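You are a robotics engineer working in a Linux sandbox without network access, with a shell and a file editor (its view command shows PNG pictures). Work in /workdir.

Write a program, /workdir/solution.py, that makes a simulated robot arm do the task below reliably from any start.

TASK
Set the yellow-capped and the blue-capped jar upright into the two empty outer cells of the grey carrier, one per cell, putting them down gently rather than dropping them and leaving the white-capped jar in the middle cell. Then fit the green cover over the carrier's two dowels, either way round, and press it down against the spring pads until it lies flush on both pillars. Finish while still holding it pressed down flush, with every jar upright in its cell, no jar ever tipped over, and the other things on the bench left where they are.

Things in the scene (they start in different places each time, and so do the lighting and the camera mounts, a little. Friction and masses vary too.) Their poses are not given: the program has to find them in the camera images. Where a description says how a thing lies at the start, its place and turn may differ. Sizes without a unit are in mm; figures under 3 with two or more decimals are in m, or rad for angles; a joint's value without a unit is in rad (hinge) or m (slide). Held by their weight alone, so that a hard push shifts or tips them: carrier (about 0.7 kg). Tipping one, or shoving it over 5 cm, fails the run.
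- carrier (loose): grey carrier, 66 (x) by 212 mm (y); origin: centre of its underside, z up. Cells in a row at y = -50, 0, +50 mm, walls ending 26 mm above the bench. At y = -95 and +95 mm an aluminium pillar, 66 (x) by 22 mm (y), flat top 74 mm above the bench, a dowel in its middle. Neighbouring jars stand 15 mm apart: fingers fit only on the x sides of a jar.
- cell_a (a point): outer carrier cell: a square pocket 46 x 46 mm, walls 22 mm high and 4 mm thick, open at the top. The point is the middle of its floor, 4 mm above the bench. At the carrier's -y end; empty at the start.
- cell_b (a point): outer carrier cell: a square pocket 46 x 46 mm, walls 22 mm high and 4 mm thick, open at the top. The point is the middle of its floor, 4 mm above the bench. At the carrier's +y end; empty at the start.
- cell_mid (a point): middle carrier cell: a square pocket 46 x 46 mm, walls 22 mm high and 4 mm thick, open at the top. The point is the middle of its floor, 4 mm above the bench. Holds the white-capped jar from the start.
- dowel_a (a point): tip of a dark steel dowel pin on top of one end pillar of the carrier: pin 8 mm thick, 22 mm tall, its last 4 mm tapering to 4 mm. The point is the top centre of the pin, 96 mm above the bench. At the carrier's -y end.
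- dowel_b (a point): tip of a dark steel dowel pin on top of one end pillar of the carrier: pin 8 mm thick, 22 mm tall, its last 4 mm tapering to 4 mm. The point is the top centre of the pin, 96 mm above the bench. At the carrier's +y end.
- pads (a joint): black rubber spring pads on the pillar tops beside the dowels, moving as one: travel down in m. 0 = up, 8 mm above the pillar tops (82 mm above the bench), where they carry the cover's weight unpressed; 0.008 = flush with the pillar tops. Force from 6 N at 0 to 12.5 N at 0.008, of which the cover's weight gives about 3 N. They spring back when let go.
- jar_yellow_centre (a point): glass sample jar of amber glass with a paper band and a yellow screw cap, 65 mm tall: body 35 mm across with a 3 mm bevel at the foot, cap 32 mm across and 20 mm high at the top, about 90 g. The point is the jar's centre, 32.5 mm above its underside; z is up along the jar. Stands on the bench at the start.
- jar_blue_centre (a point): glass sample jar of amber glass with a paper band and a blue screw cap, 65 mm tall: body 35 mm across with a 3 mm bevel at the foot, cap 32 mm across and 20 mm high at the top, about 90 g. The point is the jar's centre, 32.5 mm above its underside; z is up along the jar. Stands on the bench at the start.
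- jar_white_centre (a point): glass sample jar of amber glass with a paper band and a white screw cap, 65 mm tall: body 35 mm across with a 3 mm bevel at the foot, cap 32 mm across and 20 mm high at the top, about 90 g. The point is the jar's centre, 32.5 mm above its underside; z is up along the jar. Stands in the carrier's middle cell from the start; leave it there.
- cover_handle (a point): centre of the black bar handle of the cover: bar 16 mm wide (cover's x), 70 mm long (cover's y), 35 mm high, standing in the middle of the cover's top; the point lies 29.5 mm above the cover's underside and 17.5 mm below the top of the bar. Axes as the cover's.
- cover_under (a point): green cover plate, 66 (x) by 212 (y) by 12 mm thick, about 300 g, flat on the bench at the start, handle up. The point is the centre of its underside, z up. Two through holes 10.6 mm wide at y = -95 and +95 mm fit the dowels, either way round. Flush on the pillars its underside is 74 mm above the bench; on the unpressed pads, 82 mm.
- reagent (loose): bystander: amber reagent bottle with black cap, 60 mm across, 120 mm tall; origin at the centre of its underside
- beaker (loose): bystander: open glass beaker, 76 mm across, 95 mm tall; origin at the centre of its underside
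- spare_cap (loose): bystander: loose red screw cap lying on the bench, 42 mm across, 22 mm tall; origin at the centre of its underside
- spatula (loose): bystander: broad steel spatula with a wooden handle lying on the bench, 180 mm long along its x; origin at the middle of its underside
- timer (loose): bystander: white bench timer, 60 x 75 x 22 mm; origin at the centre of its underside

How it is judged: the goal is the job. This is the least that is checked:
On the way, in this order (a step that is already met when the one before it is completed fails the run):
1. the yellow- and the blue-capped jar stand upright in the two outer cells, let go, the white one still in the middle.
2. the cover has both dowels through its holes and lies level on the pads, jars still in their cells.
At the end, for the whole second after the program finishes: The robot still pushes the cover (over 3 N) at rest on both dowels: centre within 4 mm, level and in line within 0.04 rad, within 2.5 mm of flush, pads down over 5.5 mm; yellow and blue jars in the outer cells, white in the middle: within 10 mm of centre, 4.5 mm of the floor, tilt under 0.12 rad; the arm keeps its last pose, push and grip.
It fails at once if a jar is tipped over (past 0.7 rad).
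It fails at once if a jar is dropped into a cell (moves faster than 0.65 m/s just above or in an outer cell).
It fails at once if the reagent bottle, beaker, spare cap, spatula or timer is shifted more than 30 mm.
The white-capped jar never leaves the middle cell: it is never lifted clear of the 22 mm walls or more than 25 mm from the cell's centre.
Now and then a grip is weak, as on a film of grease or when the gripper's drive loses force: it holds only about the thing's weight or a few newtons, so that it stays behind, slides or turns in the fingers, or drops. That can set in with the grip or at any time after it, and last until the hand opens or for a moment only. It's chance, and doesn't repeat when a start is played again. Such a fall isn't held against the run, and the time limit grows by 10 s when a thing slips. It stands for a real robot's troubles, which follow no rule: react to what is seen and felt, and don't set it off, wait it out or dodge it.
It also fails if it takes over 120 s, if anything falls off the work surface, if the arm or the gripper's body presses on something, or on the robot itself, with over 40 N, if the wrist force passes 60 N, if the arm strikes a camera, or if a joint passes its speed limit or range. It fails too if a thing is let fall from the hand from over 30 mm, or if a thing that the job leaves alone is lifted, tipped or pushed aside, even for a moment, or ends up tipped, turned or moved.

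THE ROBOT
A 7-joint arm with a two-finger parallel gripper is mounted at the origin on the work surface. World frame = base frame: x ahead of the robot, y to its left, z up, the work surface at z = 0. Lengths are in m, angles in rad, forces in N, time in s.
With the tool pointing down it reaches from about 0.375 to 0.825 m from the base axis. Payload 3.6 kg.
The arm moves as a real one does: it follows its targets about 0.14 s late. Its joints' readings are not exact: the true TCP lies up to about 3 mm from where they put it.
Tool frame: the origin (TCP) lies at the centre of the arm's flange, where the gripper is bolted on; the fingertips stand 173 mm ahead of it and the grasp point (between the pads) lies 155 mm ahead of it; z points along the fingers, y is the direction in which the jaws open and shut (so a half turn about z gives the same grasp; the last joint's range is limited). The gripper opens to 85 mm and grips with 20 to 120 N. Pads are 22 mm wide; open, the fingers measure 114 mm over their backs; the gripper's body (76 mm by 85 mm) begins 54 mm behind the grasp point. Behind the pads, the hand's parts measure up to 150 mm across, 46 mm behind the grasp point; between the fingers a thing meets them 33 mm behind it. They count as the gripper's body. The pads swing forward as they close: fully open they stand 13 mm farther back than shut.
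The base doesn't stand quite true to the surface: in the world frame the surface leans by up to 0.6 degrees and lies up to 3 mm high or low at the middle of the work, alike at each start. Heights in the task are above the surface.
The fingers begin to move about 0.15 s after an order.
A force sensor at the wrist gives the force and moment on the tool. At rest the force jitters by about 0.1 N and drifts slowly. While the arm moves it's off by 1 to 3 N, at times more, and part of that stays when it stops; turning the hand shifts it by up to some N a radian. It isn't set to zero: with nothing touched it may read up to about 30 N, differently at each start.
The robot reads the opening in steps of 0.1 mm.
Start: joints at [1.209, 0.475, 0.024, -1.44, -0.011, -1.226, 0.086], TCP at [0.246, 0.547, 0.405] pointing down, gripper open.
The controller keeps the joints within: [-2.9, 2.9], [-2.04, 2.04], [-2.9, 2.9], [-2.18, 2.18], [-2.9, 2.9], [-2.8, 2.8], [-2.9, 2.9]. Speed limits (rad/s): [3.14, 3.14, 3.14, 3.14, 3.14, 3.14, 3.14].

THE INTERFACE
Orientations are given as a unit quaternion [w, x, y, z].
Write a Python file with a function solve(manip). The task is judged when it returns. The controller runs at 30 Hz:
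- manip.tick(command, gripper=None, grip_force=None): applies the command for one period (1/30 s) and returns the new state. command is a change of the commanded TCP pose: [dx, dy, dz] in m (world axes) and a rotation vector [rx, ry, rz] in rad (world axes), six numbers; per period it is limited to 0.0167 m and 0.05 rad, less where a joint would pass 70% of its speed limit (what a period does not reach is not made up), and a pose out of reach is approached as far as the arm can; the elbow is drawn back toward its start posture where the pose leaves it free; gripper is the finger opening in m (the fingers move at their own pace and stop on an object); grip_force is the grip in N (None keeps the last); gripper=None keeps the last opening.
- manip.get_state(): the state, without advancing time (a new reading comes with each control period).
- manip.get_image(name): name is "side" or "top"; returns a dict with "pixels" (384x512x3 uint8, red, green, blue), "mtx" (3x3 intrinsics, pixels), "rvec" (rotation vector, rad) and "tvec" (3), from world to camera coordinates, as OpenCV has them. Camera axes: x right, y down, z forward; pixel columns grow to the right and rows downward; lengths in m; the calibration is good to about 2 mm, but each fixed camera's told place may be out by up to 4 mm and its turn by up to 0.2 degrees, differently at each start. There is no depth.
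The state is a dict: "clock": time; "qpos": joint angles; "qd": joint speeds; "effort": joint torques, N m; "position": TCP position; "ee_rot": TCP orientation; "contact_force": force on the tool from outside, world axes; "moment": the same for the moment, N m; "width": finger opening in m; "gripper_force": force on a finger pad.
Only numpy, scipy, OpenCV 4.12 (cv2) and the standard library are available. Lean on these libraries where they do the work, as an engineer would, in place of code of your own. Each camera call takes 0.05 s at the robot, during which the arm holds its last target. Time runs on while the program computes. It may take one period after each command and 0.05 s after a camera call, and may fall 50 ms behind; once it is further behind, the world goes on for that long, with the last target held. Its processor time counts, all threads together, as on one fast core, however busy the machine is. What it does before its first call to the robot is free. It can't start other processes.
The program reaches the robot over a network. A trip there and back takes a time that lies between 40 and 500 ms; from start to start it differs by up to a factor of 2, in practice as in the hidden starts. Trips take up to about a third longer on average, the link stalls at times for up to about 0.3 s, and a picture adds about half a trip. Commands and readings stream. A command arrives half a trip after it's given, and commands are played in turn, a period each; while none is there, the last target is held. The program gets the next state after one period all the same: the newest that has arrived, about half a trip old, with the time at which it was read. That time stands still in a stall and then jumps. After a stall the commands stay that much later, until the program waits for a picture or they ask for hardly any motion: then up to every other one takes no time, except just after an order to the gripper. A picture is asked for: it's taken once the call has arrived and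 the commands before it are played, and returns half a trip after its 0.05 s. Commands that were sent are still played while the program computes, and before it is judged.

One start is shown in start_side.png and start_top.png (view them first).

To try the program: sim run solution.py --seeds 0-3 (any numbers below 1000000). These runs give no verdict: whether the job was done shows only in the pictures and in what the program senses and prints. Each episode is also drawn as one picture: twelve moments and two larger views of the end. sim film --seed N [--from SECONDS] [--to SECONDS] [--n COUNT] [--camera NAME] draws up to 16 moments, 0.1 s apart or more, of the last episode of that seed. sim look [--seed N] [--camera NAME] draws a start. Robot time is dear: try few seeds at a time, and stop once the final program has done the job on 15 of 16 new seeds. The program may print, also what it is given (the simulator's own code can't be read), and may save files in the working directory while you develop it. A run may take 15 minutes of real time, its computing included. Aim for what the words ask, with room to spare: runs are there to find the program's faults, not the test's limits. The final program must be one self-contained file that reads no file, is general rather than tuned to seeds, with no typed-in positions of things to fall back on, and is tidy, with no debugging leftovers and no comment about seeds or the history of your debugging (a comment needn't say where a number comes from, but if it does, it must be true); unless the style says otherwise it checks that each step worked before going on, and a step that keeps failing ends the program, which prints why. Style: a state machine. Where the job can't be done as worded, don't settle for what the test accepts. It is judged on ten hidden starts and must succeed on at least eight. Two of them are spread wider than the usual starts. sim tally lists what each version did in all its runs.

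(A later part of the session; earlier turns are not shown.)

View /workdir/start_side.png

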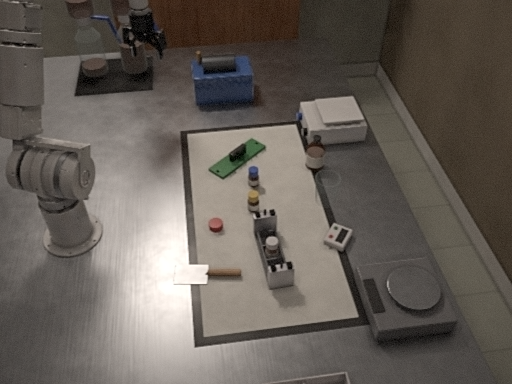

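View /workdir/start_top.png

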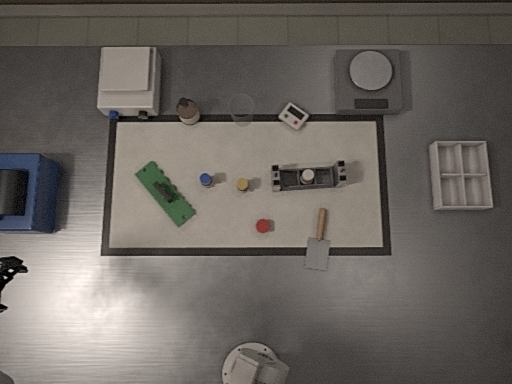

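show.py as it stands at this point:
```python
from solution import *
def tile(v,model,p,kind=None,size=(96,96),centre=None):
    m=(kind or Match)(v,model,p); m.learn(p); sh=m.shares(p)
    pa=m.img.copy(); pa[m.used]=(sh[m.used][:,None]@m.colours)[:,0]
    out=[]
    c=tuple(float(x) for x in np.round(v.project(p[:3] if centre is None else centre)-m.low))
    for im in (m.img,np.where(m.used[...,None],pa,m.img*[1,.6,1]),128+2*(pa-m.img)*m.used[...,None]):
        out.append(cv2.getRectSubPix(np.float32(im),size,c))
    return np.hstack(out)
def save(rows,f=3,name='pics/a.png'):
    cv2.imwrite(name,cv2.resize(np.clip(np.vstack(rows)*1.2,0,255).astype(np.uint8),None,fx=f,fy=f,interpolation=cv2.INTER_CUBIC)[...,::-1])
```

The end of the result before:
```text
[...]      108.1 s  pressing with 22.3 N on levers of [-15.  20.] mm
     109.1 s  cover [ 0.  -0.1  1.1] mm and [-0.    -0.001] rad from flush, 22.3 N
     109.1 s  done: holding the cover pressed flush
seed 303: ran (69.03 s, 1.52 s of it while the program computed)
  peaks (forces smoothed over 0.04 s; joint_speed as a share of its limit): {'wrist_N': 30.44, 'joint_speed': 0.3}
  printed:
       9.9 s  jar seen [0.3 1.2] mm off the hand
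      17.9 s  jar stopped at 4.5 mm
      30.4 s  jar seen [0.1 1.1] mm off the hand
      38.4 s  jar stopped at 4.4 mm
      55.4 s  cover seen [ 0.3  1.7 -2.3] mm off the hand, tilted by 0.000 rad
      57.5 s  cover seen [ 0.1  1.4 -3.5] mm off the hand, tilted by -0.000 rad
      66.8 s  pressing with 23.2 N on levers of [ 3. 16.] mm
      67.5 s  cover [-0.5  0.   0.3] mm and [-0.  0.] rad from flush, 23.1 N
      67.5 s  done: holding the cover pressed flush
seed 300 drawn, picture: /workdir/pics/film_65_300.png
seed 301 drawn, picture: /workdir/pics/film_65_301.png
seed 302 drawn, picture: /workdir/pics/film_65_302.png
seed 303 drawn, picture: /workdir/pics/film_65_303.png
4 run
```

```bash
cd /workdir; md5sum solution.py; for r in 304-307 308-311 312-315; do sim run solution.py --seeds $r; done > f2.txt; grep -v -E "s  (survey|pick_|carry_|set_jar|let_go|confirm|press_cover|align|seat|jar seen|cover seen|pressing)|printed" f2.txt
```

```text
22a6c30a80f4e90202fb0a9077e52bf4  solution.py
seed 304: ran (83.68 s, 1.38 s of it while the program computed)
  peaks (forces smoothed over 0.04 s; joint_speed as a share of its limit): {'wrist_N': 27.55, 'joint_speed': 0.38}
    the grip is weak: opening the hand to grip again
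       7.8 s  slip: the opening has gone to 33.8 mm
       7.8 s  put_jar_back
      31.8 s  jar stopped at 6.5 mm
      53.8 s  jar stopped at 5.7 mm
      82.2 s  cover [-0.   0.   1.8] mm and [-0.    -0.001] rad from flush, 27.0 N
      82.2 s  done: holding the cover pressed flush
seed 305: ran (85.58 s, 1.76 s of it while the program computed)
  peaks (forces smoothed over 0.04 s; joint_speed as a share of its limit): {'wrist_N': 27.2, 'joint_speed': 0.37}
      20.3 s  jar stopped at 7.2 mm
      47.1 s  jar stopped at 7.9 mm
      84.0 s  cover [-0.2  0.3  1.2] mm and [-0.  0.] rad from flush, 26.6 N
      84.0 s  done: holding the cover pressed flush
seed 306: ran (75.5 s, 1.18 s of it while the program computed)
  peaks (forces smoothed over 0.04 s; joint_speed as a share of its limit): {'wrist_N': 21.37, 'joint_speed': 0.46}
      18.7 s  jar stopped at 6.0 mm
      42.3 s  jar stopped at 5.1 mm
      74.0 s  cover [-0.4 -0.1  1.1] mm and [-0. -0.] rad from flush, 22.2 N
      74.0 s  done: holding the cover pressed flush
seed 307: ran (79.66 s, 1.84 s of it while the program computed)
  peaks (forces smoothed over 0.04 s; joint_speed as a share of its limit): {'wrist_N': 24.21, 'joint_speed': 0.48}
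      21.4 s  jar stopped at 7.3 mm
      44.5 s  jar stopped at 6.6 mm
      78.1 s  cover [ 0.5  1.  -0.1] mm and [-0.  0.] rad from flush, 24.1 N
      78.1 s  done: holding the cover pressed flush
seed 304 drawn, picture: /workdir/pics/film_69_304.png
seed 305 drawn, picture: /workdir/pics/film_69_305.png
seed 306 drawn, picture: /workdir/pics/film_69_306.png
seed 307 drawn, picture: /workdir/pics/film_69_307.png
4 run
seed 308: ran (74.13 s, 1.04 s of it while the program computed)
  peaks (forces smoothed over 0.04 s; joint_speed as a share of its limit): {'wrist_N': 22.73, 'joint_speed': 0.33}
      20.3 s  jar stopped at 4.3 mm
      41.6 s  jar stopped at 5.4 mm
      72.6 s  cover [1.  0.1 1. ] mm and [ 0. -0.] rad from flush, 22.4 N
      72.6 s  done: holding the cover pressed flush
seed 309: ran (107.62 s, 1.76 s of it while the program computed)
  peaks (forces smoothed over 0.04 s; joint_speed as a share of its limit): {'wrist_N': 24.25, 'joint_speed': 0.53}
    the grip is weak: opening the hand to grip again
      21.7 s  jar stopped at 5.7 mm
      36.4 s  slip: the opening has gone to 33.8 mm
      36.4 s  put_jar_back
    the grip is weak: opening the hand to grip again
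      70.9 s  jar stopped at 6.0 mm
     106.0 s  cover [-0.2  0.3  2.2] mm and [ 0. -0.] rad from flush, 25.6 N
     106.0 s  done: holding the cover pressed flush
seed 310: ran (75.83 s, 1.32 s of it while the program computed)
  peaks (forces smoothed over 0.04 s; joint_speed as a share of its limit): {'wrist_N': 25.26, 'joint_speed': 0.37}
      19.5 s  jar stopped at 5.6 mm
      42.4 s  jar stopped at 6.3 mm
      74.2 s  cover [0.3 0.1 1.3] mm and [ 0.    -0.002] rad from flush, 25.9 N
      74.2 s  done: holding the cover pressed flush
seed 311: ran (79.53 s, 1.23 s of it while the program computed)
  peaks (forces smoothed over 0.04 s; joint_speed as a share of its limit): {'wrist_N': 20.95, 'joint_speed': 0.55}
      19.0 s  jar stopped at 5.9 mm
    the grip is weak: opening the hand to grip again
      47.2 s  jar stopped at 7.2 mm
      78.0 s  cover [-0.4  0.6  1.1] mm and [ 0.    -0.001] rad from flush, 20.5 N
      78.0 s  done: holding the cover pressed flush
seed 308 drawn, picture: /workdir/pics/film_73_308.png
seed 309 drawn, picture: /workdir/pics/film_73_309.png
seed 310 drawn, picture: /workdir/pics/film_73_310.png
seed 311 drawn, picture: /workdir/pics/film_73_311.png
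4 run
seed 312: ran (74.88 s, 1.62 s of it while the program computed)
  peaks (forces smoothed over 0.04 s; joint_speed as a share of its limit): {'wrist_N': 18.63, 'joint_speed': 0.26}
      18.6 s  jar stopped at 5.5 mm
      41.4 s  jar stopped at 7.1 mm
      73.4 s  cover [-0.  -0.3  1. ] mm and [-0. -0.] rad from flush, 19.7 N
      73.4 s  done: holding the cover pressed flush
seed 313: ran (96.24 s, 1.89 s of it while the program computed)
  peaks (forces smoothed over 0.04 s; joint_speed as a share of its limit): {'wrist_N': 27.37, 'joint_speed': 0.34}
      19.5 s  jar stopped at 6.5 mm
      44.2 s  jar stopped at 6.4 mm
      57.9 s  slip: the grip has fallen to 40 N
      57.9 s  put_cover_back
      94.7 s  cover [ 0.2 -0.2  2.2] mm and [-0. -0.] rad from flush, 26.4 N
      94.7 s  done: holding the cover pressed flush
seed 314: ran (73.32 s, 1.59 s of it while the program computed)
  peaks (forces smoothed over 0.04 s; joint_speed as a share of its limit): {'wrist_N': 21.58, 'joint_speed': 0.35}
      19.3 s  jar stopped at 6.8 mm
      43.2 s  jar stopped at 6.3 mm
      71.9 s  cover [0.4 0.1 2.5] mm and [-0.  0.] rad from flush, 22.6 N
      71.9 s  done: holding the cover pressed flush
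seed 315: ran (72.12 s, 1.44 s of it while the program computed)
  peaks (forces smoothed over 0.04 s; joint_speed as a share of its limit): {'wrist_N': 27.36, 'joint_speed': 0.39}
    the grip is weak: opening the hand to grip again
      19.2 s  jar stopped at 5.9 mm
      39.4 s  jar stopped at 6.1 mm
      70.6 s  cover [-0.2 -0.1  1.3] mm and [ 0. -0.] rad from flush, 26.5 N
      70.6 s  done: holding the cover pressed flush
seed 312 drawn, picture: /workdir/pics/film_77_312.png
seed 313 drawn, picture: /workdir/pics/film_77_313.png
seed 314 drawn, picture: /workdir/pics/film_77_314.png
seed 315 drawn, picture: /workdir/pics/film_77_315.png
4 run
```

```bash
cd /workdir; python3 - <<'E'
import cv2,glob,numpy as np
A=[];B=[]
for s in range(300,316):
    im=cv2.imread(glob.glob('pics/film_*_%d.png'%s)[0])
    a=im[0:225,0:300][55:210,85:245]; b=im[450:675,900:1200][55:210,85:245]
    d=np.clip(cv2.absdiff(cv2.GaussianBlur(a,(3,3),0),cv2.GaussianBlur(b,(3,3),0)).astype(int)*5,0,255).astype(np.uint8)
    e=cv2.resize(im[675:,600:][110:420,170:490],(240,232),interpolation=cv2.INTER_AREA); cv2.putText(e,str(s),(3,16),0,.55,(0,255,255),1)
    A.append(np.hstack([e,cv2.resize(d,(240,232))]))
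cv2.imwrite('pics/a.png',np.vstack([np.hstack(A[i:i+4]) for i in range(0,16,4)]))
E
grep -E "^seed|cover seen" f1.txt f2.txt -h | grep -v drawn | awk '/^seed/{printf "\n%s ",$2;next}{match($0,/\[.*\]/); printf "%s ",substr($0,RSTART,RLENGTH)}'; echo; sed -n '/seed 313: ran/,/done/p' f2.txt | tail -18; sim tally | tail -25; md5sum solution.py; grep -n -i -E "seed|pickle|open\(|debug" solution.py
```

View /workdir/pics/a.png

```text

300: [ 1.   1.3 -1.8] [ 0.9  1.6 -2.3] 
301: [-0.9  0.9 -1.1] [-1.1  0.6 -1.1] 
302: [ 1.2  2.1 -0.8] [ 1.   2.2 -1.1] 
303: [ 0.3  1.7 -2.3] [ 0.1  1.4 -3.5] 
304: [-0.7  2.5  2.4] [-0.8  2.6  2.2] 
305: [-1.  -1.4 -2.6] [-0.9 -1.7 -3.4] 
306: [-2.4  4.3 -0.5] [-1.8  4.3 -0.3] 
307: [ 1.1  2.1 -0.9] [ 1.2  1.6 -1.5] 
308: [-3.   0.2 -1.6] [-2.7  0.3 -2.2] 
309: [ 2.1  3.5 -2.1] [ 2.6  2.9 -3.1] 
310: [ 0.7  1.5 -0. ] [ 1.   1.3 -0.4] 
311: [ 0.3  0.5 -0.9] [ 1.7  0.4 -2.2] 
312: [0.3 4.3 0.5] [ 0.2  3.6 -0.9] 
313: [0.2 3.7 0.2] [0.  4.  0.3] 
314: [0.1 2.1 0.6] [-0.1  1.7  0.3] 
315: [-1.3  1.5 -1.1] [-1.1  1.2 -2.2] 
      57.5 s  carry_cover
      57.9 s  slip: the grip has fallen to 40 N
      57.9 s  put_cover_back
      62.5 s  let_go_of_cover
      66.3 s  survey
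      67.6 s  pick_cover
      75.8 s  carry_cover
      80.6 s  align_cover
      81.6 s  cover seen [0.2 3.7 0.2] mm off the hand, tilted by 0.000 rad
      83.9 s  cover seen [0.  4.  0.3] mm off the hand, tilted by 0.000 rad
      84.6 s  seat_cover
      91.8 s  press_cover
      92.4 s  pressing with 28.6 N on levers of [3. 7.] mm
      93.1 s  pressing with 28.1 N on levers of [3. 8.] mm
      93.8 s  pressing with 26.4 N on levers of [2. 7.] mm
      93.8 s  confirm
      94.7 s  cover [ 0.2 -0.2  2.2] mm and [-0. -0.] rad from flush, 26.4 N
      94.7 s  done: holding the cover pressed flush
versions 1-5: 17 runs
version 6, dev.py: 4 runs, on seeds 2-5; peak wrist force 24 N, highest fall 72 mm, largest shift of a thing to be left alone 0 mm
version 7, dev.py: 5 runs, on seeds 3,6-9; peak wrist force 25 N, highest fall 0 mm, largest shift of a thing to be left alone 0 mm
version 8, dev.py: 4 runs, on seeds 100-103; peak wrist force 25 N, highest fall 0 mm, largest shift of a thing to be left alone 0 mm
version 9, faultA.py: 1 runs, on seeds 110; peak wrist force 22 N, highest fall 0 mm, largest shift of a thing to be left alone 0 mm
version 10, faultB.py: 1 runs, on seeds 111; peak wrist force 15 N, highest fall 22 mm, largest shift of a thing to be left alone 0 mm
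version 11, faultC.py: 1 runs, on seeds 112; peak wrist force 26 N, highest fall 26 mm, largest shift of a thing to be left alone 0 mm
version 12, faultD.py: 1 runs, on seeds 113; peak wrist force 25 N, highest fall 21 mm, largest shift of a thing to be left alone 0 mm
version 13, faultE.py: 1 runs, on seeds 114; peak wrist force 20 N, highest fall 16 mm, largest shift of a thing to be left alone 0 mm
version 14, faultG.py: 1 runs, on seeds 111; peak wrist force 15 N, highest fall 23 mm, largest shift of a thing to be left alone 0 mm
version 15, faultE.py: 1 runs, on seeds 114; peak wrist force 22 N, highest fall 16 mm, largest shift of a thing to be left alone 0 mm
version 16, probe.py: 24 runs, on seeds 200-223; peak wrist force 0 N, highest fall 0 mm, largest shift of a thing to be left alone 0 mm
version 17, solution.py as it stands: 16 runs, on seeds 300-315; peak wrist force 30 N, highest fall 0 mm, largest shift of a thing to be left alone 0 mm
22a6c30a80f4e90202fb0a9077e52bf4  solution.py
```

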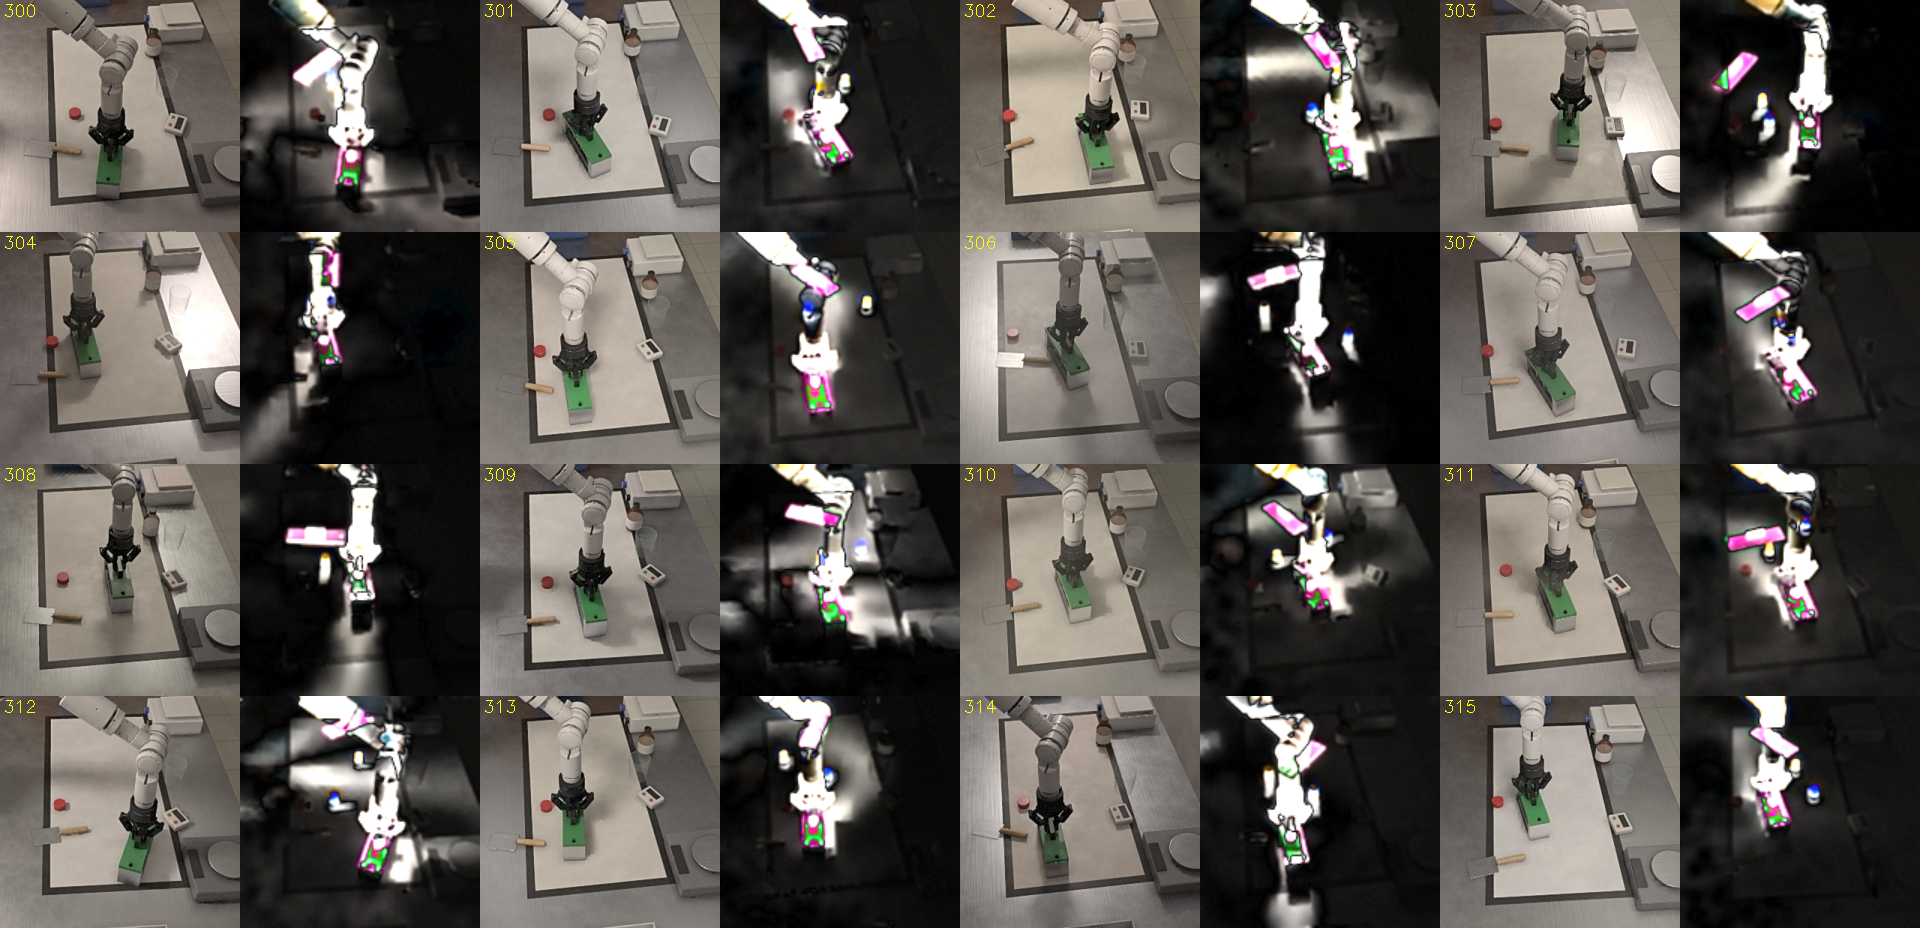

